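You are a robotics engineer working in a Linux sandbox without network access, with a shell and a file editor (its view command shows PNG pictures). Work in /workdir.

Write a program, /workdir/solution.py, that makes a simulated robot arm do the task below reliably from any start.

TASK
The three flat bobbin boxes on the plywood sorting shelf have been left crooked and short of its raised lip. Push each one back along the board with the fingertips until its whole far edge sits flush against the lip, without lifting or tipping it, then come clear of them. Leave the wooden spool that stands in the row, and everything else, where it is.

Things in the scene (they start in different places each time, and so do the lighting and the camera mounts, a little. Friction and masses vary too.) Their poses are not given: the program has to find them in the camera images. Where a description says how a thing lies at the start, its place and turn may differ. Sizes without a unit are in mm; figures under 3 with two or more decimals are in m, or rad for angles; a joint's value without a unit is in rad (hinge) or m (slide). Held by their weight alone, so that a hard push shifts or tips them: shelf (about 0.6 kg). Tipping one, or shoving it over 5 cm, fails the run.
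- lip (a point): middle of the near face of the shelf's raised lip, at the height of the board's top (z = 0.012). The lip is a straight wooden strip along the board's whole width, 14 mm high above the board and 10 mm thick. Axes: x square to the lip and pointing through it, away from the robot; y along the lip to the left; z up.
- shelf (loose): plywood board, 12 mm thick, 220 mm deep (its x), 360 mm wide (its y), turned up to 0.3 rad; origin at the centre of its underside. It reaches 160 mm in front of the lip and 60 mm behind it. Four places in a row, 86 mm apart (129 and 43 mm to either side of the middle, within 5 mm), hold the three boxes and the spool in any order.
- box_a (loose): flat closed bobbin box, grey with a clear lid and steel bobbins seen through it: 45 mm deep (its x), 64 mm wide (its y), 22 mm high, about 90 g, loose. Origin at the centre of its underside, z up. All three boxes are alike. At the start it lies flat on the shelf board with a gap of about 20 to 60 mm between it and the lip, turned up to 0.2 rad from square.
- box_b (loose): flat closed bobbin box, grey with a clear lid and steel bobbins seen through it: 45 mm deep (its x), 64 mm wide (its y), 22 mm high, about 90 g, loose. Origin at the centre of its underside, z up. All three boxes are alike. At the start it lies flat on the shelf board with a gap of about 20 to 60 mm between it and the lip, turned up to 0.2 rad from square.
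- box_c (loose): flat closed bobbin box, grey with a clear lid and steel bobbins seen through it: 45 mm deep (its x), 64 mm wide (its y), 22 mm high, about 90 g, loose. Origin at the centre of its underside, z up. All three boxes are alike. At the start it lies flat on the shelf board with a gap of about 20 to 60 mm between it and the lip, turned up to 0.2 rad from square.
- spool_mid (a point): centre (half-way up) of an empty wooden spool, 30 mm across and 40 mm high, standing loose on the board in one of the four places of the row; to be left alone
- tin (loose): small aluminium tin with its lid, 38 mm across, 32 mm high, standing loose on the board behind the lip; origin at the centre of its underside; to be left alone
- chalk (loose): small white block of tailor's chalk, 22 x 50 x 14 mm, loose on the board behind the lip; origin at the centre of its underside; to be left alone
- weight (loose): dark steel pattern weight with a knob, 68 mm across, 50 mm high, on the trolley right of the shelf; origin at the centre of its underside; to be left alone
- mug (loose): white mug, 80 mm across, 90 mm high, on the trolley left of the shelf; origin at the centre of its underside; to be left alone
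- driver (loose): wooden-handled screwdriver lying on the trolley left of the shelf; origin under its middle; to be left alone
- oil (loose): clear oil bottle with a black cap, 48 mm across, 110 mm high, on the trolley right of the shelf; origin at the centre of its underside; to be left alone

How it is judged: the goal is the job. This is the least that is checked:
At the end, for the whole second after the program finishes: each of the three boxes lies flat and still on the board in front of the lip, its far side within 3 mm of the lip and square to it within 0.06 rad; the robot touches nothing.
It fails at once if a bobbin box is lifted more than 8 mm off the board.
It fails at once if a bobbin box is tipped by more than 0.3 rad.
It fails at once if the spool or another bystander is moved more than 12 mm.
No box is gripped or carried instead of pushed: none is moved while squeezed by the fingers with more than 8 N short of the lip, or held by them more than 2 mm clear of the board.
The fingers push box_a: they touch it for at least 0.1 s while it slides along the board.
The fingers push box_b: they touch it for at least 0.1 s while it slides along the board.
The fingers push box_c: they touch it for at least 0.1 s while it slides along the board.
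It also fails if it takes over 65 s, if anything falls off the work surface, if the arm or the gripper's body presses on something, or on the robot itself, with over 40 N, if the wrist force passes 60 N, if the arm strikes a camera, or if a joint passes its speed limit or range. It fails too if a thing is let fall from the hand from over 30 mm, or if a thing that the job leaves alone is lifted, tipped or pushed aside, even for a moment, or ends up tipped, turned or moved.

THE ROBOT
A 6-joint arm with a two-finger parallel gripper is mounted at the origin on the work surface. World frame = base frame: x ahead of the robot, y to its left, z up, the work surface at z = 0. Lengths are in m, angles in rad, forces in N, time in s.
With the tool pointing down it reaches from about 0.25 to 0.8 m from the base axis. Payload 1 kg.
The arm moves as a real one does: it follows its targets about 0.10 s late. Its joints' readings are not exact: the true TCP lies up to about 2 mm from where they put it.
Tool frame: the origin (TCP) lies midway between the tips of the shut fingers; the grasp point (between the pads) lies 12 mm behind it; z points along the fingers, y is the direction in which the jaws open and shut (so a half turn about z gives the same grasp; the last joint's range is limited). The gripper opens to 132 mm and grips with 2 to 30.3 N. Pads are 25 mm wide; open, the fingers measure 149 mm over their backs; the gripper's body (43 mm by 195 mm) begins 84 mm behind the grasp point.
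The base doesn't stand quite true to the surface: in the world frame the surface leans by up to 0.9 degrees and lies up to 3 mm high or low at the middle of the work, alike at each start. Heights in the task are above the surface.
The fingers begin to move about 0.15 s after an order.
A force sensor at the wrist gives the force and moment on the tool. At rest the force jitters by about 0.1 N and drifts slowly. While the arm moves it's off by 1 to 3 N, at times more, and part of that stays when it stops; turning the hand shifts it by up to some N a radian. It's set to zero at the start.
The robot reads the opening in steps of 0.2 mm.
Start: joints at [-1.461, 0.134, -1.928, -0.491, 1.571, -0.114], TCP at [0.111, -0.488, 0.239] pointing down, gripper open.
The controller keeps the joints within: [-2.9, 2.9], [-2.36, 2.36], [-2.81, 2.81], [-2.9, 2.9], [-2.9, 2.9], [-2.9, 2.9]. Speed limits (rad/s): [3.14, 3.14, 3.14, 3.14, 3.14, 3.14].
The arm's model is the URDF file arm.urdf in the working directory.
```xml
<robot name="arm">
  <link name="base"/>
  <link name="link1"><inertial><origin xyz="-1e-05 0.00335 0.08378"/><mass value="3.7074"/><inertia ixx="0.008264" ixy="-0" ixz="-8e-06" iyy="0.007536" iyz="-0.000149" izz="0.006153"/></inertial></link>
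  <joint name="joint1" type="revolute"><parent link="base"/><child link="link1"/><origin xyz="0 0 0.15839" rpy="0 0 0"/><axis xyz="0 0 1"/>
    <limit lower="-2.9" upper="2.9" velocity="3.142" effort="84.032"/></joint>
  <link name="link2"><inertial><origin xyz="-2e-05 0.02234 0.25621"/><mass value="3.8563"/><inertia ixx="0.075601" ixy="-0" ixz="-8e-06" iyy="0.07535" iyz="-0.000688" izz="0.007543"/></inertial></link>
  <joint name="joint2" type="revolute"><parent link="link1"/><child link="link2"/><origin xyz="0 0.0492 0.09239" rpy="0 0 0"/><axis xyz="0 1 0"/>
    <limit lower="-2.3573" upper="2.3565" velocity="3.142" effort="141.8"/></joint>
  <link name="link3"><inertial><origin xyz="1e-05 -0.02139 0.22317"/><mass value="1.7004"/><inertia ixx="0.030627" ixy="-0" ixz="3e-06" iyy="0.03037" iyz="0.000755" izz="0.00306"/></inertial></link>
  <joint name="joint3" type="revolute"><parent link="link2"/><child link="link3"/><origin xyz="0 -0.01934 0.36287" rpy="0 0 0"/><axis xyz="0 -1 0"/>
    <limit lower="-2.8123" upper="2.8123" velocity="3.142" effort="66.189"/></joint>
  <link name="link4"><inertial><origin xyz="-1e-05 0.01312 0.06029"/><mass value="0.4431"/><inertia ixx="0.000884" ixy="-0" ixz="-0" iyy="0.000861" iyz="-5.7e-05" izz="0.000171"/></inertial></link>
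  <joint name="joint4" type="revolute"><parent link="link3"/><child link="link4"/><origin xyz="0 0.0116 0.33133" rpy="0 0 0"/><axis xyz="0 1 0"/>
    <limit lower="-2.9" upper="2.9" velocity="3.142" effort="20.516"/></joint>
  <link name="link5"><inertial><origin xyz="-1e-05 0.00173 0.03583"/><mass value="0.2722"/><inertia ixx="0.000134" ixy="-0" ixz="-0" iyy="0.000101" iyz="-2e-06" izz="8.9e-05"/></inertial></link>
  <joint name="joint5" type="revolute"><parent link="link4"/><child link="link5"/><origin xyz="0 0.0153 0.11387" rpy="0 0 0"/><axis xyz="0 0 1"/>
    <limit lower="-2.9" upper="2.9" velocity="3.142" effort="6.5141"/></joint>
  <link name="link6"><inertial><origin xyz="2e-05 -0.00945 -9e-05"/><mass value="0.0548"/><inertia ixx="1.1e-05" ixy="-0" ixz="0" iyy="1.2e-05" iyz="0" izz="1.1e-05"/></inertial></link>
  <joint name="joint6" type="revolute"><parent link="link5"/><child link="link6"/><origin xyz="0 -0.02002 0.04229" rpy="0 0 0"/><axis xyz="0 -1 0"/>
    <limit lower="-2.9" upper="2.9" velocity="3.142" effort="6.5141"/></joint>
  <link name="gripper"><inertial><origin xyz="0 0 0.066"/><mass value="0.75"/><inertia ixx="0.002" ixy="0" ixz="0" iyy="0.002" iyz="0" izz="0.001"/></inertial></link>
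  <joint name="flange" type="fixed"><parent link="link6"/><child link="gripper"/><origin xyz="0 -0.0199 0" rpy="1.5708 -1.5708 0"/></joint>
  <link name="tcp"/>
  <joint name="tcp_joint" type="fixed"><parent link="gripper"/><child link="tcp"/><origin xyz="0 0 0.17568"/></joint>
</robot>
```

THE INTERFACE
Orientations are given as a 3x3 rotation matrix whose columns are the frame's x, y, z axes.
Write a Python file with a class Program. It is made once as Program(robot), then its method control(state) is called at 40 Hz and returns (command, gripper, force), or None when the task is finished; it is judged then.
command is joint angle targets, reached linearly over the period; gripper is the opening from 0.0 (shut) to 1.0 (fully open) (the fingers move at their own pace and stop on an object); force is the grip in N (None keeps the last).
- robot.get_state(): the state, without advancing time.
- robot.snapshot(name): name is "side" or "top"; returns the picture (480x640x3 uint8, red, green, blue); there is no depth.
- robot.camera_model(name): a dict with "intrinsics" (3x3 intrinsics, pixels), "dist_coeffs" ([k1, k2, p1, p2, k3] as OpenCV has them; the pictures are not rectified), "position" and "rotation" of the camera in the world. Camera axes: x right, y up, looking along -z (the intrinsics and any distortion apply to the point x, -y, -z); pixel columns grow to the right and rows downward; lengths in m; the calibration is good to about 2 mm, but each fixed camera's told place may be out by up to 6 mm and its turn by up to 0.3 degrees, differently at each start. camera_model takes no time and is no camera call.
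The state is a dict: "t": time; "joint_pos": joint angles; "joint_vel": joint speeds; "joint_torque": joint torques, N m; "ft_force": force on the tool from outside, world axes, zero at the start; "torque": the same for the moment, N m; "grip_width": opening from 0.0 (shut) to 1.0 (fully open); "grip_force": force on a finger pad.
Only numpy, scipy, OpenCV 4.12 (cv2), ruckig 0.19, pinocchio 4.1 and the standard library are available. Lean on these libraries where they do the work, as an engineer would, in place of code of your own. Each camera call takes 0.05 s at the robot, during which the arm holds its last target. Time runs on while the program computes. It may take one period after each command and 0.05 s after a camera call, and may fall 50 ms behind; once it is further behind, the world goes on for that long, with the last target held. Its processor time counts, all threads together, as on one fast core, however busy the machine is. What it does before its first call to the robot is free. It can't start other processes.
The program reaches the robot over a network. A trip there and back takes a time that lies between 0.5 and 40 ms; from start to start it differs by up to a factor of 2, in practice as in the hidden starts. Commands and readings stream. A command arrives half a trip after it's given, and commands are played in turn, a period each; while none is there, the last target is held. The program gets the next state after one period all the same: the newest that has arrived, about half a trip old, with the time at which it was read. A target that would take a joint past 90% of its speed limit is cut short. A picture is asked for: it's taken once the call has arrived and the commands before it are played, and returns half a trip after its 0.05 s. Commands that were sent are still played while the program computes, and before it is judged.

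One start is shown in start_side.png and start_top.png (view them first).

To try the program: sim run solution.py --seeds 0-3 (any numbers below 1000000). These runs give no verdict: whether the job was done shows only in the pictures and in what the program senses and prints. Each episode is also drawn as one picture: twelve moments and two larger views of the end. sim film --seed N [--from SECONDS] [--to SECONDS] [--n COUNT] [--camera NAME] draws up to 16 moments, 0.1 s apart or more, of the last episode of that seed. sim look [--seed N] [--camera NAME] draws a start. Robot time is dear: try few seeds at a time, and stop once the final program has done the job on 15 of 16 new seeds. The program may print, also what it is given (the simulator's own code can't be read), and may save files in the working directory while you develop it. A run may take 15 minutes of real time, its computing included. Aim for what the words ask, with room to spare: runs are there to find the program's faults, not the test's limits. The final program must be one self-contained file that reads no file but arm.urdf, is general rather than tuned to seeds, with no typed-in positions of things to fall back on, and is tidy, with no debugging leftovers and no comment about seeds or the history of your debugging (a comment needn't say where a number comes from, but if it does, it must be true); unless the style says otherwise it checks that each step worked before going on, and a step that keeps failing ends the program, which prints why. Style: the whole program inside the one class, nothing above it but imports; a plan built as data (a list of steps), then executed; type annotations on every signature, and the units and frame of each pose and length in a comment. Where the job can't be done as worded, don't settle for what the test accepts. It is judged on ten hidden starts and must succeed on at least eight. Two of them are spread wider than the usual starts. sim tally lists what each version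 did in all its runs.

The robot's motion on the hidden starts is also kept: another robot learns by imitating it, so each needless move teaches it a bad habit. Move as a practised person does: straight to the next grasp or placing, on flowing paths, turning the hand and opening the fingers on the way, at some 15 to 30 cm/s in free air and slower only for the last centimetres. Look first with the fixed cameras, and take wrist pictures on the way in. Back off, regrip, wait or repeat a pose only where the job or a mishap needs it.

View /workdir/start_side.png

View /workdir/start_top.png

```bash
cd /workdir; ls -la; cat arm.urdf | head -80; sim --help; sim run --help; sim look --help; sim film --help; nproc; python -V
```

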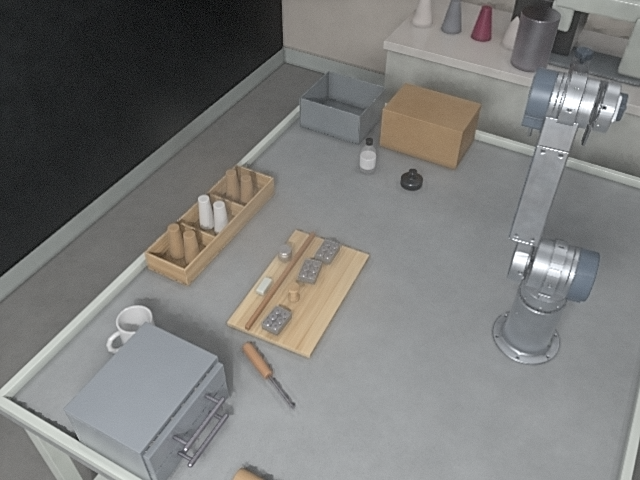

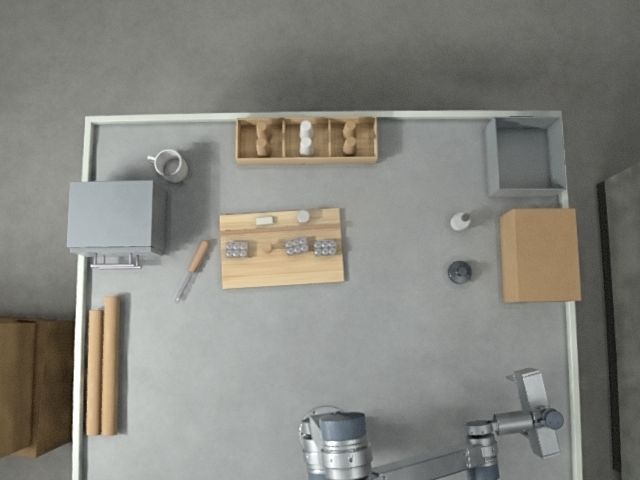

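```text
total 804
drwxr-xr-x  3 agent agent   4096 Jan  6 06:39 .
drwxr-xr-x 23 root  root    4096 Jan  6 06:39 ..
-rw-r--r--  1 agent agent   3039 Jan  1  1970 arm.urdf
drwxr-xr-x  2 agent agent   4096 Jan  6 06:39 pics
-rw-r--r--  1 agent agent 432821 Jan  1  1970 start_side.png
-rw-r--r--  1 agent agent 369162 Jan  1  1970 start_top.png
<robot name="arm">
  <link name="base"/>
  <link name="link1"><inertial><origin xyz="-1e-05 0.00335 0.08378"/><mass value="3.7074"/><inertia ixx="0.008264" ixy="-0" ixz="-8e-06" iyy="0.007536" iyz="-0.000149" izz="0.006153"/></inertial></link>
  <joint name="joint1" type="revolute"><parent link="base"/><child link="link1"/><origin xyz="0 0 0.15839" rpy="0 0 0"/><axis xyz="0 0 1"/>
    <limit lower="-2.9" upper="2.9" velocity="3.142" effort="84.032"/></joint>
  <link name="link2"><inertial><origin xyz="-2e-05 0.02234 0.25621"/><mass value="3.8563"/><inertia ixx="0.075601" ixy="-0" ixz="-8e-06" iyy="0.07535" iyz="-0.000688" izz="0.007543"/></inertial></link>
  <joint name="joint2" type="revolute"><parent link="link1"/><child link="link2"/><origin xyz="0 0.0492 0.09239" rpy="0 0 0"/><axis xyz="0 1 0"/>
    <limit lower="-2.3573" upper="2.3565" velocity="3.142" effort="141.8"/></joint>
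  <link name="link3"><inertial><origin xyz="1e-05 -0.02139 0.22317"/><mass value="1.7004"/><inertia ixx="0.030627" ixy="-0" ixz="3e-06" iyy="0.03037" iyz="0.000755" izz="0.00306"/></inertial></link>
  <joint name="joint3" type="revolute"><parent link="link2"/><child link="link3"/><origin xyz="0 -0.01934 0.36287" rpy="0 0 0"/><axis xyz="0 -1 0"/>
    <limit lower="-2.8123" upper="2.8123" velocity="3.142" effort="66.189"/></joint>
  <link name="link4"><inertial><origin xyz="-1e-05 0.01312 0.06029"/><mass value="0.4431"/><inertia ixx="0.000884" ixy="-0" ixz="-0" iyy="0.000861" iyz="-5.7e-05" izz="0.000171"/></inertial></link>
  <joint name="joint4" type="revolute"><parent link="link3"/><child link="link4"/><origin xyz="0 0.0116 0.33133" rpy="0 0 0"/><axis xyz="0 1 0"/>
    <limit lower="-2.9" upper="2.9" velocity="3.142" effort="20.516"/></joint>
  <link name="link5"><inertial><origin xyz="-1e-05 0.00173 0.03583"/><mass value="0.2722"/><inertia ixx="0.000134" ixy="-0" ixz="-0" iyy="0.000101" iyz="-2e-06" izz="8.9e-05"/></inertial></link>
  <joint name="joint5" type="revolute"><parent link="link4"/><child link="link5"/><origin xyz="0 0.0153 0.11387" rpy="0 0 0"/><axis xyz="0 0 1"/>
    <limit lower="-2.9" upper="2.9" velocity="3.142" effort="6.5141"/></joint>
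  <link name="link6"><inertial><origin xyz="2e-05 -0.00945 -9e-05"/><mass value="0.0548"/><inertia ixx="1.1e-05" ixy="-0" ixz="0" iyy="1.2e-05" iyz="0" izz="1.1e-05"/></inertial></link>
  <joint name="joint6" type="revolute"><parent link="link5"/><child link="link6"/><origin xyz="0 -0.02002 0.04229" rpy="0 0 0"/><axis xyz="0 -1 0"/>
    <limit lower="-2.9" upper="2.9" velocity="3.142" effort="6.5141"/></joint>
  <link name="gripper"><inertial><origin xyz="0 0 0.066"/><mass value="0.75"/><inertia ixx="0.002" ixy="0" ixz="0" iyy="0.002" iyz="0" izz="0.001"/></inertial></link>
  <joint name="flange" type="fixed"><parent link="link6"/><child link="gripper"/><origin xyz="0 -0.0199 0" rpy="1.5708 -1.5708 0"/></joint>
  <link name="tcp"/>
  <joint name="tcp_joint" type="fixed"><parent link="gripper"/><child link="tcp"/><origin xyz="0 0 0.17568"/></joint>
</robot>usage: sim [-h] {run,look,film,tally} ...

positional arguments:
  {run,look,film,tally}

options:
  -h, --help            show this help message and exit
usage: sim run [-h] [--seeds SEEDS] [--film] program

positional arguments:
  program

options:
  -h, --help     show this help message and exit
  --seeds SEEDS
  --film
usage: sim look [-h] [--seed SEED] [--camera CAMERA]

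options:
  -h, --help       show this help message and exit
  --seed SEED
  --camera CAMERA
usage: sim film [-h] [--seed SEED] [--from START] [--to STOP] [--n N]
                [--camera CAMERA]

options:
  -h, --help       show this help message and exit
  --seed SEED
  --from START
  --to STOP
  --n N
  --camera CAMERA
4
Python 3.13.15
```

```bash
cd /workdir; mkdir -p data; cat > cap.py <<'E'
import numpy as np, pickle, os, glob
class Program:
    def __init__(s, robot):
        s.r=robot
    def control(s, st):
        d={'st':st}
        for n in ('top','side'):
            d[n]=[s.r.snapshot(n) for _ in range(2)]; d[n+'_m']=s.r.camera_model(n)
        k=len(glob.glob('data/*.pkl'))
        import time
        pickle.dump(d,open('data/%d.pkl'%time.time_ns(),'wb'))
        print(st, d['top_m'], d['side_m'])
        return None
E
sim run cap.py --seeds 0-1; ls data pics; sim look --seed 2; sim tally
```

```text
seed 0: ran (1.59 s)
  peaks (forces smoothed over 0.04 s; joint_speed as a share of its limit): {'wrist_N': 0.01, 'joint_speed': 0.0}
  printed:
    {'t': 0.0, 'joint_pos': array([-1.46081876,  0.1344584 , -1.92927847, -0.49061587,  1.57080253,
           -0.11386315]), 'joint_vel': array([ 5.12856101e-04, -6.69901426e-05, -6.70142525e-04,  5.24931780e-04,
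           -5.31919658e-04, -7.79975020e-05]), 'joint_torque': array([-9.12924878e-02, -1.68768902e+01,  9.57580588e+00, -1.94426742e+00,
           -6.82148406e-03,  3.92447267e-03]), 'ft_force': array([0., 0., 0.]), 'torque': array([-5.58619361e-05, -7.85995288e-04,  4.75456724e-04]), 'grip_force': 0.0, 'grip_width': 1.0002048558421852} {'intrinsics': array([[595.05544181,   0.        , 321.96043332],
           [  0.        , 595.05544181, 238.58443201],
           [  0.        ,   0.        ,   1.        ]]), 'dist_coeffs': array([-0.09442435,  0.        ,  0.        ,  0.        ,  0.        ]), 'position': array([ 0.32582473, -0.01187797,  1.73509957]), 'rotation': array([[-0.00732191,  0.9899069 , -0.14152995],
           [-0.99997047, -0.00757844, -0.00127364],
           [-0.00233336,  0.14151644,  0.98993316]])} {'intrinsics': array([[631.49818696,   0.        , 322.44393348],
           [  0.        , 631.49818696, 245.18718988],
           [  0.        ,   0.        ,   1.        ]]), 'dist_coeffs': array([-0.01605841,  0.        ,  0.        ,  0.        ,  0.        ]), 'position': array([-0.00904583,  1.03283518,  1.18534018]), 'rotation': array([[-0.87259868,  0.34156123, -0.3491525 ],
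           [-0.48839694, -0.6008981 ,  0.6327637 ],
           [ 0.00632247,  0.72267378,  0.69116035]])}
seed 1: ran (1.59 s)
  peaks (forces smoothed over 0.04 s; joint_speed as a share of its limit): {'wrist_N': 0.01, 'joint_speed': 0.0}
  printed:
    {'t': 0.0, 'joint_pos': array([-1.46078922,  0.13448548, -1.92931967, -0.49064527,  1.57081088,
           -0.11378501]), 'joint_vel': array([ 9.03702825e-07,  2.93900594e-04, -5.60951904e-04,  8.02236862e-04,
            8.92684063e-04,  5.67968857e-04]), 'joint_torque': array([-8.91433759e-02, -1.68898858e+01,  9.58071090e+00, -1.94279564e+00,
            4.12991167e-03,  9.18920896e-03]), 'ft_force': array([0., 0., 0.]), 'torque': array([0.00911013, 0.00607307, 0.0034328 ]), 'grip_force': 0.0, 'grip_width': 1.0002048558421852} {'intrinsics': array([[595.05544181,   0.        , 321.96043332],
           [  0.        , 595.05544181, 238.58443201],
           [  0.        ,   0.        ,   1.        ]]), 'dist_coeffs': array([-0.09442435,  0.        ,  0.        ,  0.        ,  0.        ]), 'position': array([ 3.08173621e-01, -1.36657156e-03,  1.75606827e+00]), 'rotation': array([[-0.01995707,  0.9888973 , -0.14725439],
           [-0.99976816, -0.0209296 , -0.00505776],
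           [-0.00808358,  0.14711931,  0.98908572]])} {'intrinsics': array([[631.49818696,   0.        , 322.44393348],
           [  0.        , 631.49818696, 245.18718988],
           [  0.        ,   0.        ,   1.        ]]), 'dist_coeffs': array([-0.01605841,  0.        ,  0.        ,  0.        ,  0.        ]), 'position': array([-0.00957882,  1.04712208,  1.19979682]), 'rotation': array([[-0.88741298,  0.30491487, -0.34572406],
           [-0.46039677, -0.62380969,  0.63158237],
           [-0.02308716,  0.71964463,  0.69395863]])}
2 run
data:
1799217605219152326.pkl
1799217605386459200.pkl

pics:
picture: /workdir/pics/look_1.png
version 1, cap.py: 2 runs, on seeds 0-1; peak wrist force 0 N, highest fall 0 mm, largest shift of a thing to be left alone 0 mm
The program as it stands hasn't run.
```

```bash
cd /workdir; sim run cap.py --seeds 2-11 | grep seed; cat > view.py <<'E'
import pickle,glob,cv2,numpy as np
def proj(m,P):
    p=(P-m['position'])@m['rotation']*[1,-1,-1]
    x=p[...,:2]/p[...,2:]
    r2=(x**2).sum(-1,keepdims=True)
    x=x*(1+m['dist_coeffs'][0]*r2)
    K=m['intrinsics']
    return x*K[0,0]+K[:2,2]
def ortho(d,n,z,res=0.001,xr=(0.3,0.8),yr=(-0.35,0.35)):
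    X,Y=np.meshgrid(np.arange(xr[1],xr[0],-res),np.arange(yr[1],yr[0],-res),indexing='ij')
    uv=proj(d[n+'_m'],np.stack([X,Y,X*0+z],-1)).astype(np.float32)
    return cv2.remap(d[n][0],uv[...,0],uv[...,1],cv2.INTER_CUBIC)
D=[pickle.load(open(f,'rb')) for f in sorted(glob.glob('data/*.pkl'))]
if __name__=='__main__':
  for n in('top','side'):
    im=[ortho(d,n,0.012,0.0014) for d in D]
    cv2.imwrite(n+'.png',np.vstack([np.hstack(im[i:i+3]) for i in range(0,12,3)])[...,::-1])
E
python view.py
```

View /workdir/top.png

View /workdir/side.png

```text
seed 2: ran (1.58 s)
seed 3: ran (1.6 s)
seed 4: ran (1.6 s)
seed 5: ran (1.61 s)
seed 6: ran (1.6 s)
seed 7: ran (1.61 s)
seed 8: ran (1.62 s)
seed 9: ran (1.62 s)
seed 10: ran (1.62 s)
seed 11: ran (1.63 s)
```

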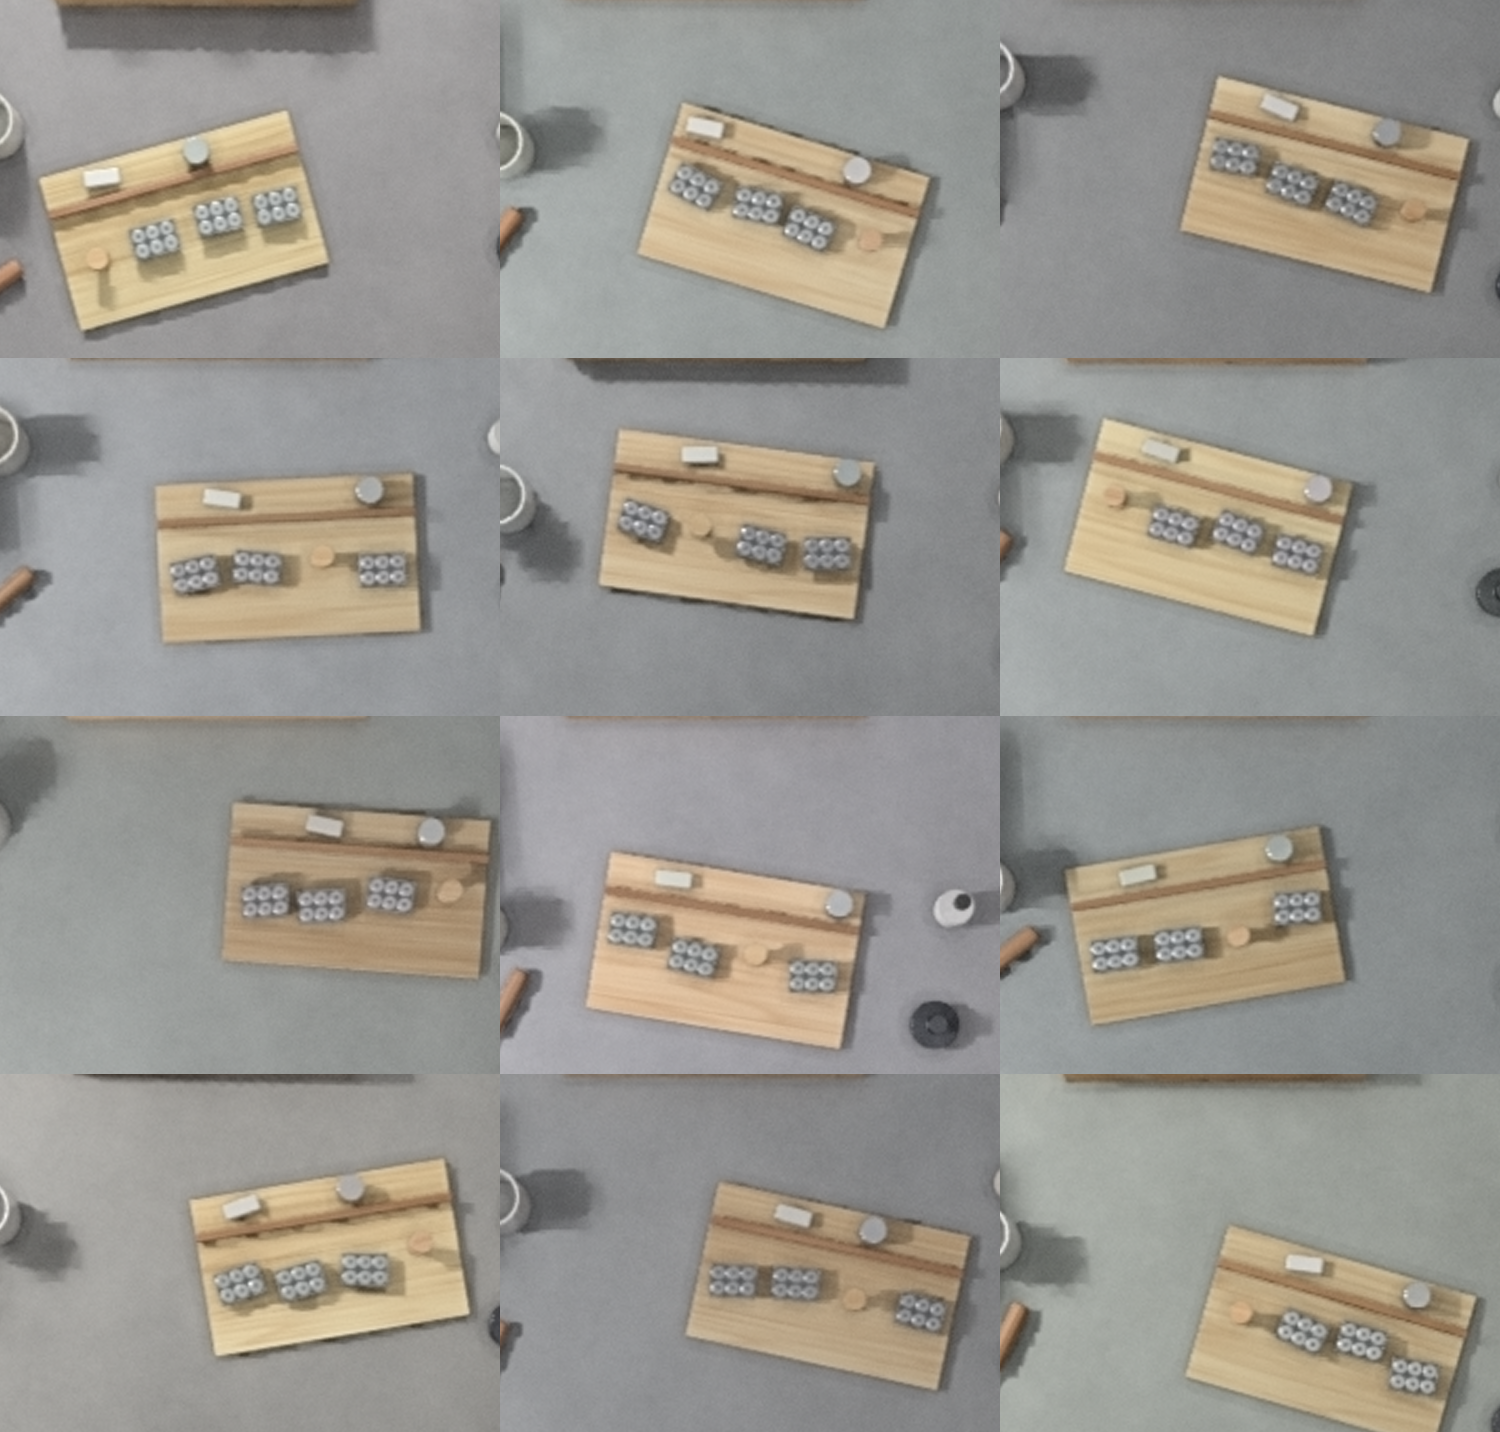

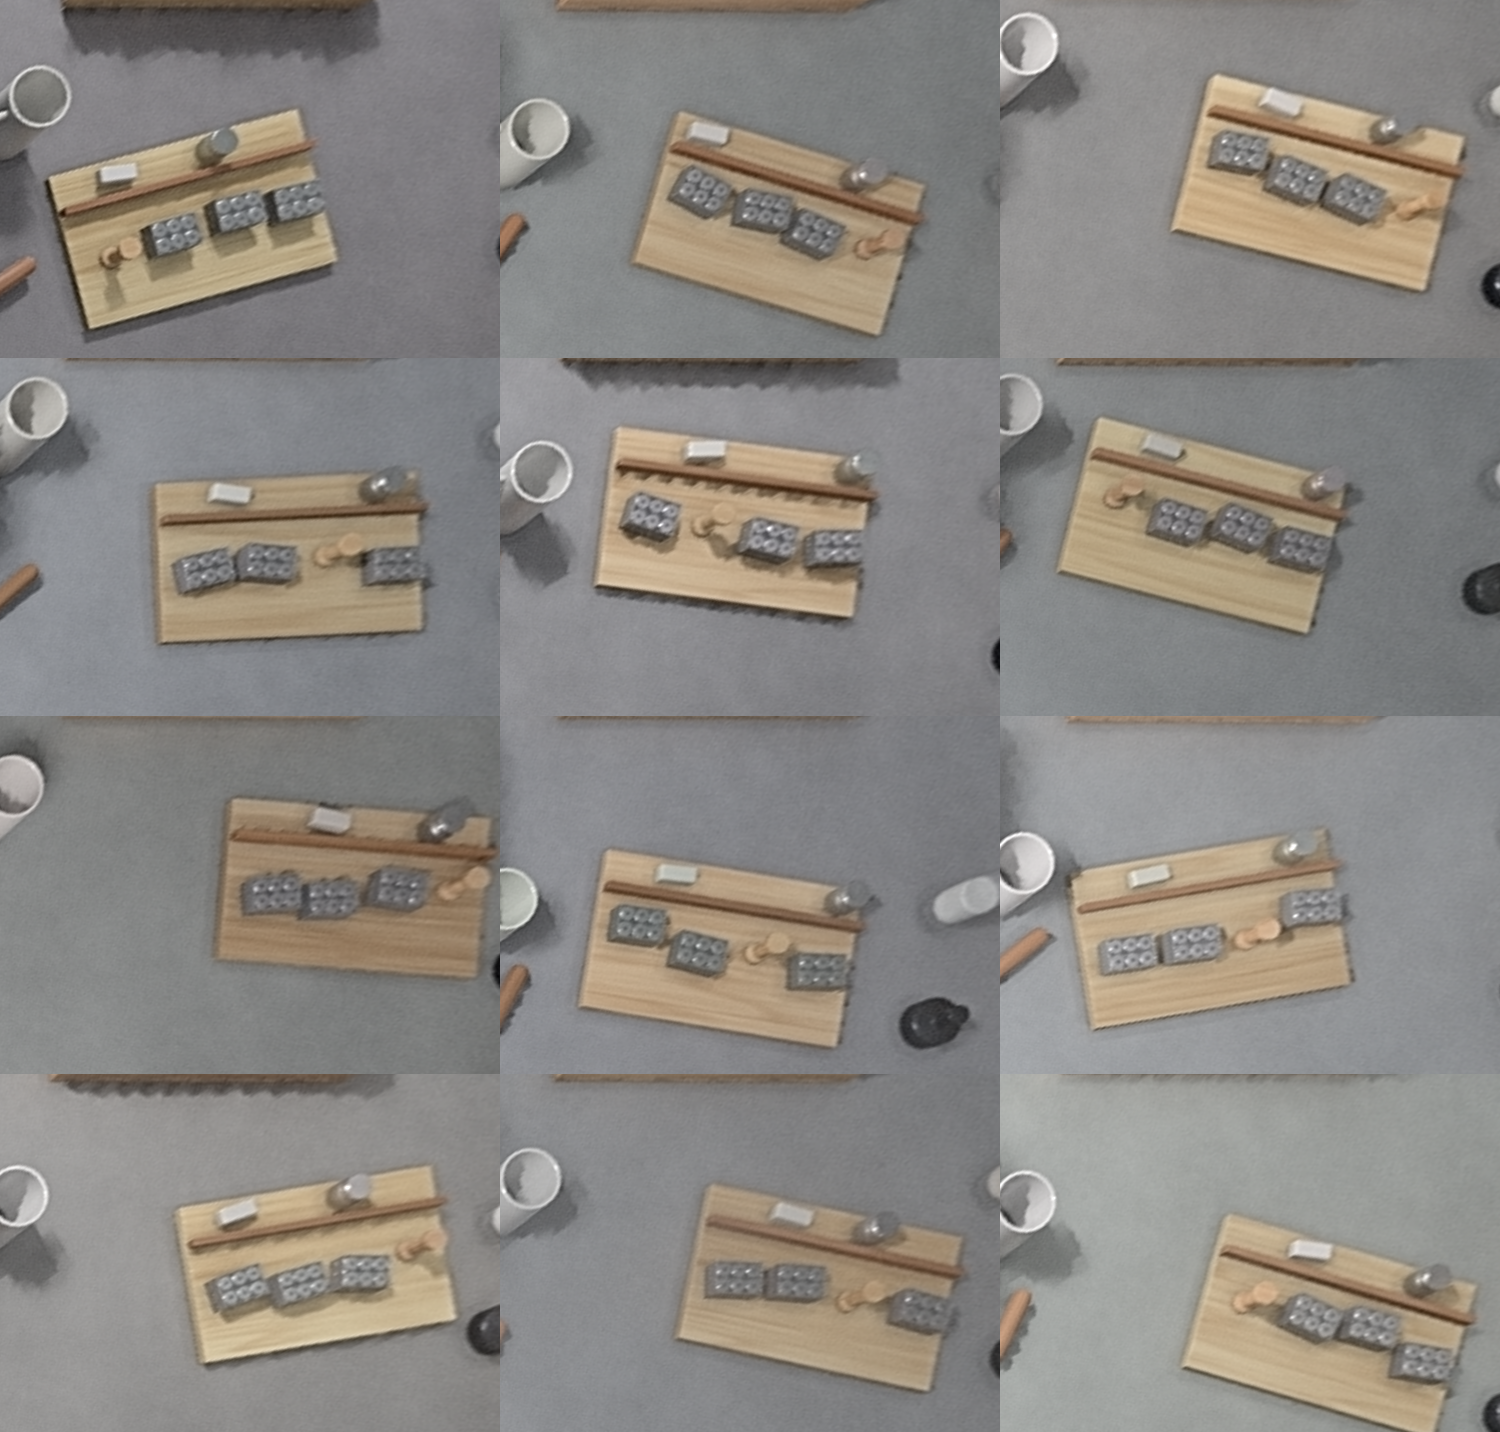

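```bash
cd /workdir; cat > v2.py <<'E'
from view import *
rows=[]
for k in (0,6,9):
    d=D[k]; r=[]
    for n in ('top','side'):
        im=ortho(d,n,0.012,0.0014).astype(np.float32)
        c=(im[...,0]-im[...,2])/(im.sum(-1)+1)
        print(k,n,np.percentile(c,[5,50,80,90,95]).round(3))
        r.append(np.clip((c+0.05)*900,0,255))
    r.append(np.clip((im[...,0]-im[...,2]+20)*2.5,0,255))
    rows.append(np.hstack(r))
cv2.imwrite('c.png',np.vstack(rows))
for d in D:
  for n in ('top','side'):
    im=ortho(d,n,0.012,0.0014).astype(np.float32)
    c=(im[...,0]-im[...,2])/(im.sum(-1)+1)
    print(n,np.percentile(c,[50,90]).round(3),np.std(d[n][0].astype(float)-d[n][1]).round(2),end=' ')
  print()
E
python v2.py
```

View /workdir/c.png

```text
0 top [0.002 0.005 0.082 0.115 0.129]
0 side [-0.006 -0.003  0.082  0.113  0.133]
6 top [-0.004  0.     0.069  0.117  0.129]
6 side [-0.003  0.     0.069  0.124  0.139]
9 top [0.01  0.013 0.075 0.115 0.128]
9 side [0.004 0.009 0.073 0.106 0.118]
top [0.005 0.115] 2.48 side [-0.003  0.113] 3.29 
top [-0.004  0.104] 2.55 side [-0.005  0.109] 3.12 
top [-0.002  0.118] 2.82 side [0.005 0.122] 2.89 
top [-0.009  0.106] 2.65 side [-0.016  0.104] 3.17 
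top [-0.007  0.11 ] 2.72 side [-0.005  0.109] 3.2 
top [-0.007  0.108] 2.63 side [-0.009  0.105] 3.18 
top [0.    0.117] 2.78 side [0.    0.124] 3.39 
top [-0.006  0.113] 2.55 side [-0.01   0.108] 3.0 
top [-0.01   0.113] 3.18 side [-0.008  0.104] 3.94 
top [0.013 0.115] 2.53 side [0.009 0.106] 3.58 
top [-0.005  0.109] 2.84 side [-0.005  0.103] 3.33 
top [0.006 0.114] 2.74 side [0.002 0.102] 3.83 
[ WARN:0@0.475] global loadsave.cpp:1063 imwrite_ Unsupported depth image for selected encoder is fallbacked to CV_8U.
```

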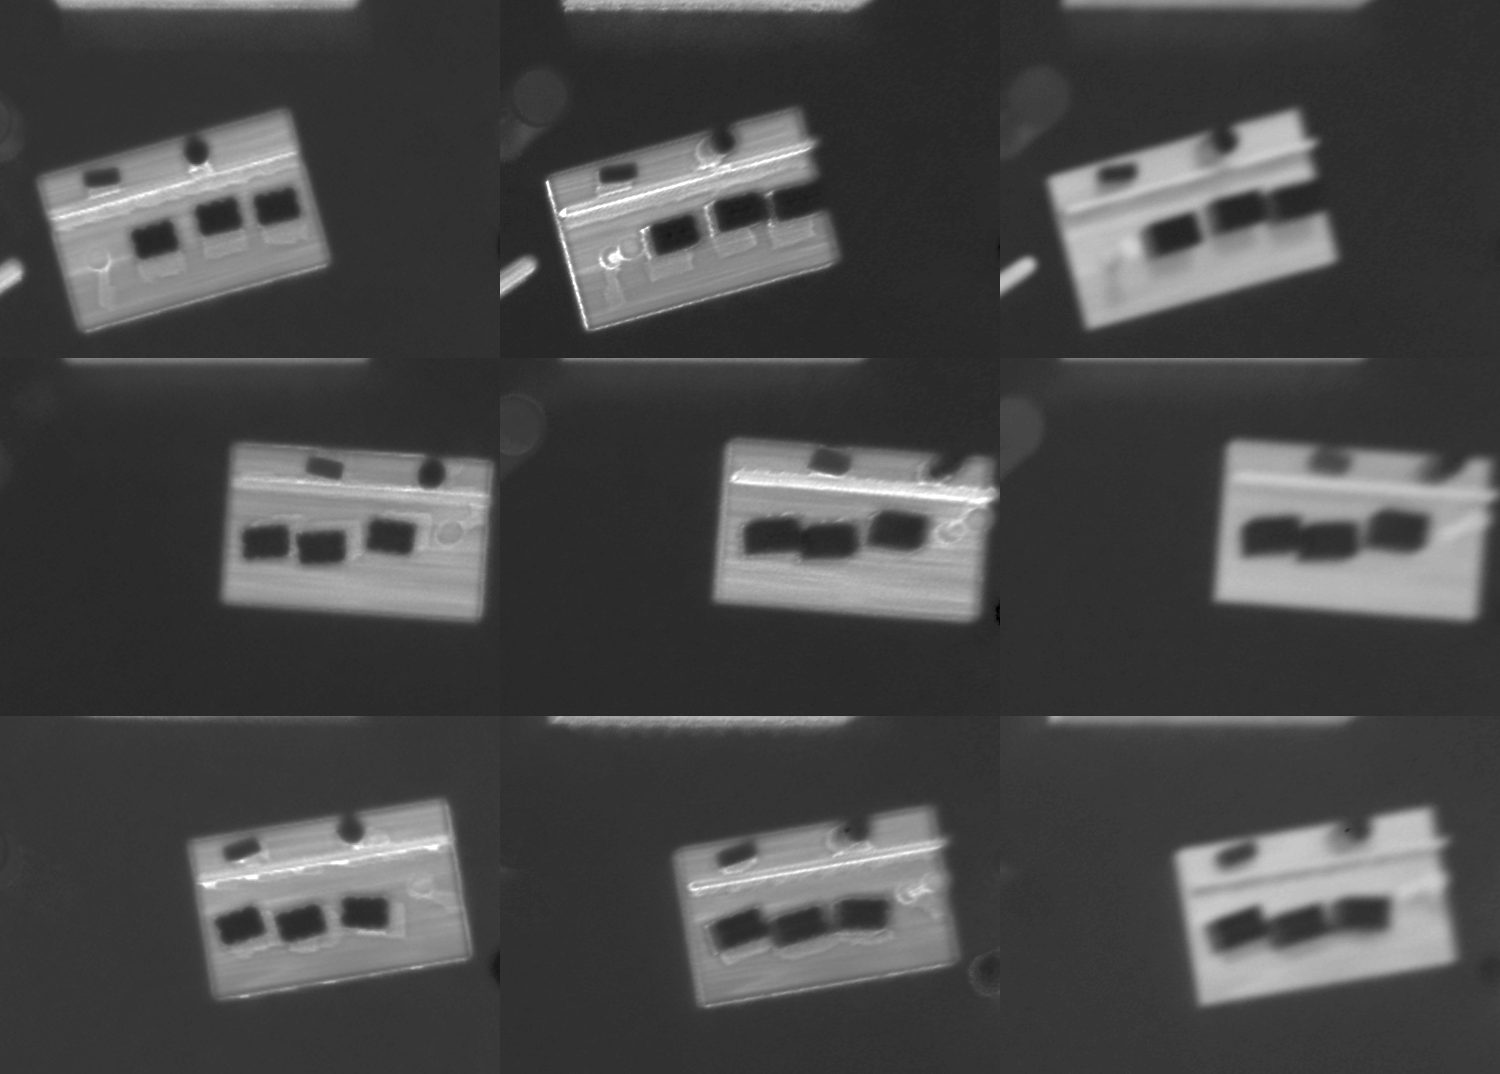

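```bash
cd /workdir; cat > v3.py <<'E'
from view import *
a=ortho(D[3],'top',0.034,0.0003,(0.43,0.63),(-0.27,0.15))
b=ortho(D[3],'side',0.034,0.0003,(0.43,0.63),(-0.27,0.15))
cv2.imwrite('c.png',np.vstack([a,b])[...,::-1])
E
python v3.py
```

View /workdir/c.png

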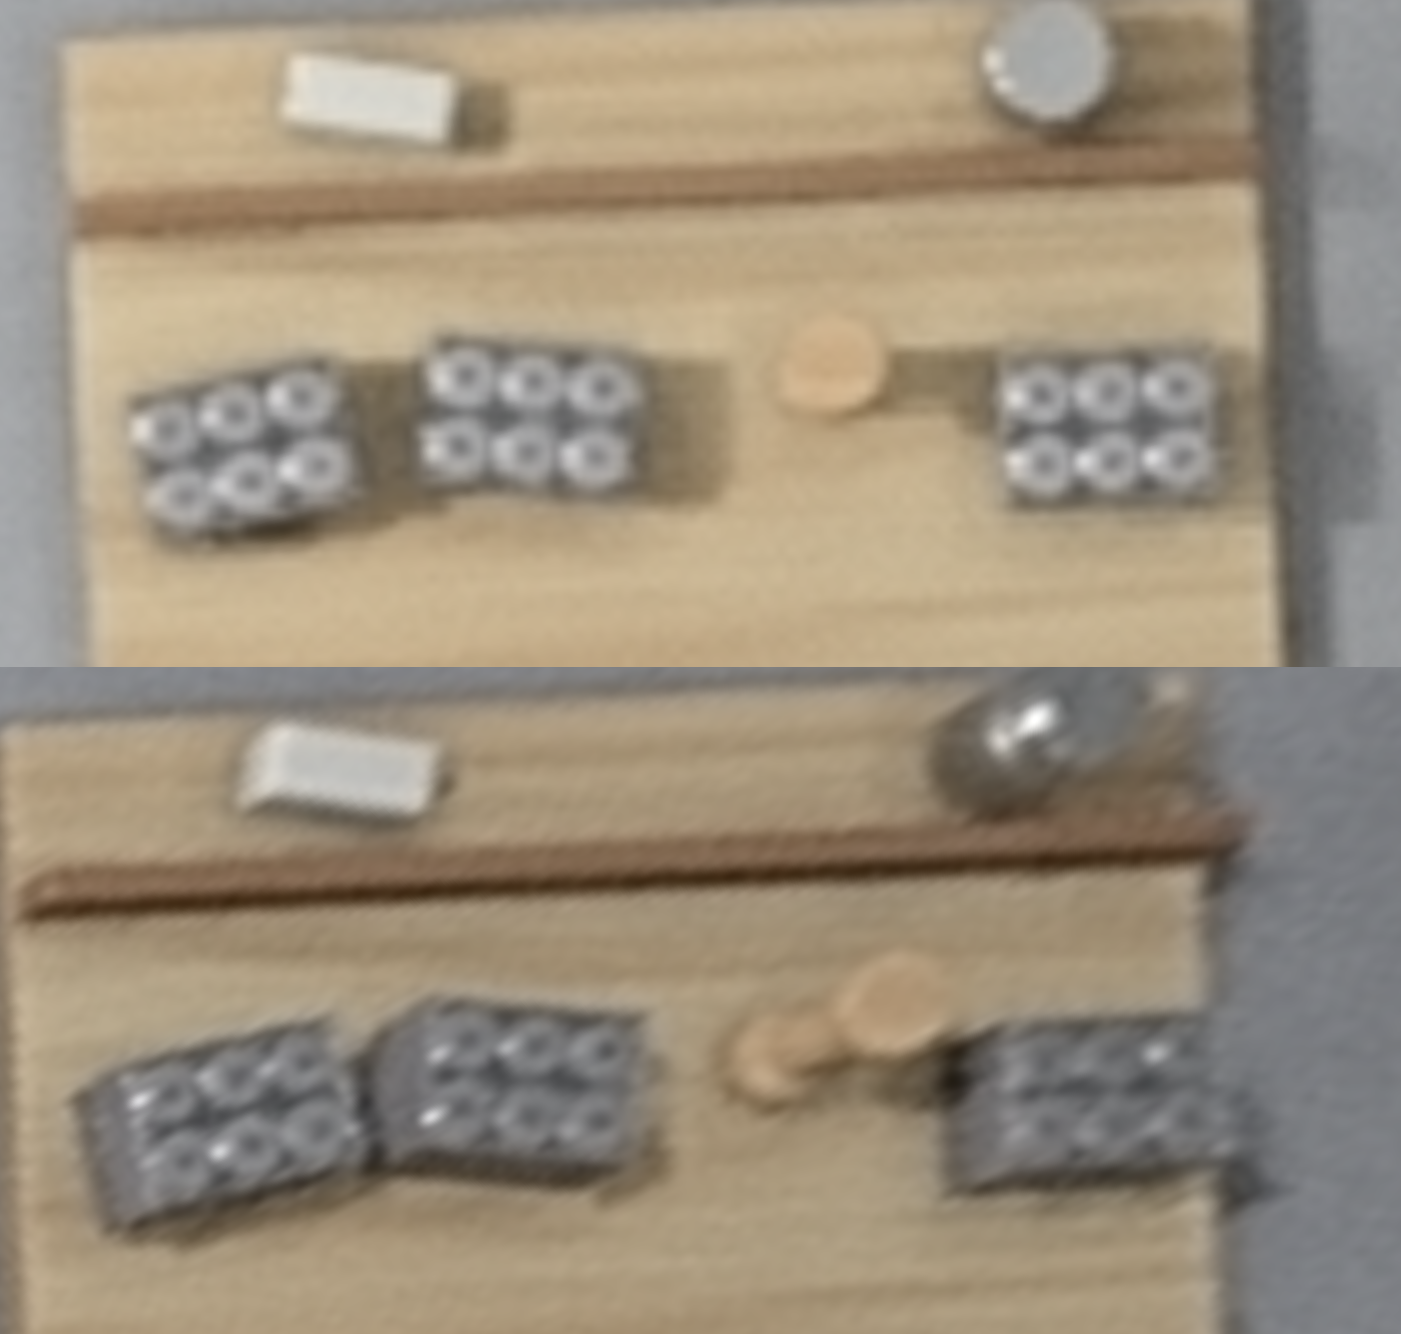

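```bash
cd /workdir; cat > per.py <<'E'
import numpy as np, cv2
from scipy.stats import theilslopes
class P:
    BOARD = np.array([0.220, 0.360]); BOARD_TOP = 0.012; LIP_X = 0.050
    BOX = np.array([0.045, 0.064]); BOX_HEIGHT=0.022
    PLACES=(-0.129,-0.043,0.043,0.129)
    PITCH=(0.021,0.0205); RING=0.0065; RW=0.002; BZ=0.032
    @staticmethod
    def compose(a,b):
        c,s=np.cos(a[2]),np.sin(a[2])
        return a+np.array([c*b[0]-s*b[1],s*b[0]+c*b[1],b[2]])
    @staticmethod
    def grid(half,step):
        n=np.round(np.asarray(half)/step).astype(int)
        return np.mgrid[-n[0]:n[0]+1,-n[1]:n[1]+1]*step
    def rectify(self,image,camera,pose,z,half,step):
        n=np.round(np.asarray(half)/step).astype(int)
        c,s=step*np.cos(pose[2]),step*np.sin(pose[2])
        corner=self.compose(pose,[*(-n*step),0])
        H=np.column_stack([[-s,c,0],[c,s,0],np.array([*corner[:2],z])-camera['position']])
        H=np.diag([1,-1,-1])@camera['rotation'].T@H
        maps=cv2.initUndistortRectifyMap(camera['intrinsics'],camera['dist_coeffs'],np.linalg.inv(H),np.eye(3),(2*n[1]+1,2*n[0]+1),cv2.CV_32FC1)
        return cv2.remap(image,*maps,cv2.INTER_CUBIC)
    def match(self,image,camera,template,step,pose,z,reach,turns):
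        half=np.array(template.shape)//2*step+reach
        best=(-1,pose)
        for t in turns:
            tp=pose+[0,0,t]
            sc=cv2.matchTemplate(self.rectify(image,camera,tp,z,half,step),template.astype(np.float32),cv2.TM_CCOEFF_NORMED)
            _,v,_,(j,i)=cv2.minMaxLoc(sc)
            if v>best[0]: best=(v,self.compose(tp,[*((np.array([i,j])-np.array(sc.shape)//2)*step),0]))
        return best
    def rect(self,size,border,step):
        x,y=self.grid(size/2+border,step)
        return ((abs(x)<=size[0]/2)&(abs(y)<=size[1]/2)).astype(np.float32)
    def channels(self,pic):
        p=pic.astype(np.float32)
        warm=p[...,0]-p[...,2]
        return warm,np.clip(warm/(p.sum(-1)+30),0.02,0.08),p.mean(-1)
    def board(self,warm,wood,camera):
        z=self.BOARD_TOP/2
        sc,pose=self.match(wood,camera,self.rect(self.BOARD,0.025,0.005),0.005,np.array([0.55,0,0]),z,np.array([0.3,0.4]),np.arange(-0.6,0.61,0.06))
        step=0.001;band=15
        for _ in range(2):
            im=self.rectify(warm,camera,pose,z,self.BOARD/2+band*step,step)
            im=cv2.GaussianBlur(im,(0,0),1.5)
            off=[];sl=[]
            for plane in (im,im.T):
                cols=np.arange(2*band,plane.shape[1]-2*band,4)
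                along=(cols-plane.shape[1]//2)*step
                L=[]
                for side in (plane,plane[::-1]):
                    rise=np.gradient(side[:2*band+1,cols],axis=0)
                    w=np.clip(rise-0.5*rise.max(0),0,None)+1e-9
                    e=(np.arange(2*band+1)@w/w.sum(0)-band)*step
                    L.append(np.array(theilslopes(e,along,method='joint')[:2]))
                off.append((L[0]-L[1])/2); sl.append((L[0]+L[1])[1])
            pose=self.compose(pose,[off[0][1],off[1][1],-off[0][0]])
        return sc,pose,sl,off[1][0]
    def boxes(self,wood,grey,camera,board):
        out=[]
        blank=1-self.rect(self.BOX,0.006,0.002)
        step=0.0005
        x,y=self.grid(self.BOX/2-0.002,step)
        r=np.min([np.hypot(x-i*self.PITCH[0],y-j*self.PITCH[1]) for i in(-.5,.5) for j in(-1,0,1)],0)
        rings=np.exp(-0.5*((r-self.RING)/self.RW)**2)
        for yy in self.PLACES:
            g=self.compose(board,[-0.020,yy,0])
            s,p=self.match(wood,camera,blank,0.002,g,self.BOARD_TOP+self.BOX_HEIGHT/2,np.array([0.052,0.018]),[0])
            s2,p=self.match(grey,camera,rings,step,p,self.BZ,0.006,np.arange(-0.4,0.41,0.05))
            s2,p=self.match(grey,camera,rings,step,p,self.BZ,0.002,np.arange(-0.04,0.041,0.01))
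            out.append((s,s2,self.compose(np.array([0,0,-board[2]]),p-[board[0],board[1],0])))
        return out
if __name__=='__main__':
    from view import D
    import time
    np.set_printoptions(precision=1,suppress=True)
    p=P(); df=[]
    for d in D:
        t=time.process_time()
        w,wd,g=p.channels(d['top'][0]); a=p.board(w,wd,d['top_m']); bx=p.boxes(wd,g,d['top_m'],a[1])
        w,wd,g=p.channels(d['side'][0]); b=p.board(w,wd,d['side_m'])
        df.append(a[1]-b[1])
        print('%.2f %.2f'%(a[0],b[0]),a[1]*1e3,(a[1]-b[1])*1e3,np.array(a[2]+b[2])*1e3,np.array([a[3],b[3]])*1e3,'t %.2f'%(time.process_time()-t))
        print('    ',*['%.2f %.2f %s'%(s,s2,q*1e3) for s,s2,q in bx])
    print(np.mean(df,0)*1e3,np.std(df,0)*1e3)
E
python per.py
```

```text
0.76 0.73 [492.5  93.3 268.1] [-3.6 16.7  1.1] [-3.  -2.8 -3.  -5.7] [ 3.4 -5.8] t 1.33
     0.87 0.78 [ -17.5 -130.   -30. ] 0.87 0.77 [ -9. -48. -20.] 0.86 0.82 [-17.   45.5  20. ] 0.14 0.08 [ -66.7  126.2 -340. ]
0.78 0.73 [ 499.5  -46.6 -295.2] [10.  -3.1  3.1] [-2.8 -3.8 -5.2 -5.9] [4.8 7.3] t 1.24
     0.12 0.10 [  -9.7 -126.4 -310. ] 0.86 0.76 [ -10.9  -38.4 -130. ] 0.86 0.75 [ -0.4  38.5 100. ] 0.82 0.76 [  -0.3  130.1 -200. ]
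0.77 0.70 [ 543.1 -104.4 -246. ] [-4.3 -4.6  2.2] [-3.5 -4.2 -6.7 -8. ] [ 0.7 -3. ] t 1.28
     0.19 0.14 [ -14.3 -143.7  440. ] 0.82 0.69 [ -20.   -40.6 -180. ] 0.84 0.65 [ -14.9   45.9 -140. ] 0.85 0.63 [  3.  131.8  60. ]
0.78 0.72 [521.4 -52.9  48.4] [-3.2  2.9  1.1] [ -2.7  -3.7  -5.5 -13.5] [ 1.  -6.2] t 1.22
     0.88 0.73 [ -25. -129.   -0.] 0.13 0.09 [  4.3 -49.3 440. ] 0.85 0.77 [ -14.1   44.8 -130. ] 0.83 0.73 [-19.2 131.8 180. ]
0.78 0.73 [ 568.8   19.2 -134. ] [-4.   1.4 -2.9] [-2.8 -3.  -6.  -8. ] [ 1.  -8.3] t 1.05
     0.85 0.71 [ -26.3 -129.   140. ] 0.85 0.67 [ -26.5  -37.4 -110. ] 0.12 0.12 [ -28.3   48.9 -290. ] 0.80 0.72 [ -14.9  129.3 -180. ]
0.80 0.75 [ 564.3   58.8 -258. ] [-4.  -3.6 -2.7] [-2.2 -3.  -4.9 -6.3] [ 3.3 -2. ] t 1.05
     0.88 0.75 [  -8.5 -130.    -0. ] 0.85 0.75 [   0.1  -42.2 -130. ] 0.85 0.73 [-14.4  46.1 -50. ] 0.20 0.29 [-53.1 131.3 -50. ]
0.77 0.65 [ 557.5 -148.6  -71.9] [-4.7 -0.1  7.6] [ -3.1  -3.   -7.7 -10.9] [ -1.4 -10.2] t 1.02
     0.17 0.23 [ -37. -132.   10.] 0.89 0.79 [ -6.9 -45.5 -70. ] 0.85 0.77 [-29.   48.9 120. ] 0.85 0.77 [-27.9 127.2 140. ]
0.79 0.75 [ 473.3   34.6 -163.1] [-3.9 -1.6  1.2] [-2.5 -3.3 -5.9 -9.9] [ 1.6 -7.3] t 1.06
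     0.83 0.75 [ -18.8 -125.1  130. ] 0.12 0.07 [  -9.9  -23.4 -290. ] 0.85 0.79 [-20.5  42.6 -90. ] 0.85 0.78 [  4.  132.4  30. ]
0.79 0.74 [507.7  63.5 170.6] [ 2.7  9.3 -2.1] [ -2.6  -3.7  -3.6 -11.1] [ 0.3 -8.6] t 1.04
     0.89 0.71 [   0.1 -129.8 -100. ] 0.14 0.08 [-42.2 -30.  210. ] 0.90 0.75 [-22.5  40.5 -60. ] 0.88 0.74 [-20.  130.5 -30. ]
0.74 0.71 [ 544.6 -111.8  161.9] [  8.  -15.   -4.5] [-3.  -3.3 -1.5 -6.4] [-0.5 -4. ] t 1.03
     0.14 0.09 [  24.  -147.6   40. ] 0.81 0.78 [ -27.4  -42.6 -180. ] 0.85 0.79 [-28.   47.5 110. ] 0.81 0.76 [-17.7 132.6 170. ]
0.77 0.73 [ 504.6 -109.3 -215.6] [ 1.2 -8.4 -0.5] [-2.1 -2.8 -4.6 -6.6] [1.  1.9] t 1.03
     0.88 0.75 [ -11.4 -131.9  -60. ] 0.12 0.14 [ 16. -37.  20.] 0.84 0.72 [ -9.3  45.8 140. ] 0.82 0.69 [-23.7 132.1 180. ]
0.78 0.73 [ 433.4 -113.3 -281.7] [-16.8   2.4   4.4] [-1.9 -2.5 -5.1 -8.6] [ 0.5 -1.4] t 1.04
     0.85 0.83 [ -23.1 -124.1  110. ] 0.87 0.80 [  3. -41.  -0.] 0.83 0.79 [  -6.4   41.6 -150. ] 0.15 0.18 [ 27.  130.5 -10. ]
[-1.9 -0.3  0.7] [6.6 7.8 3.3]
```

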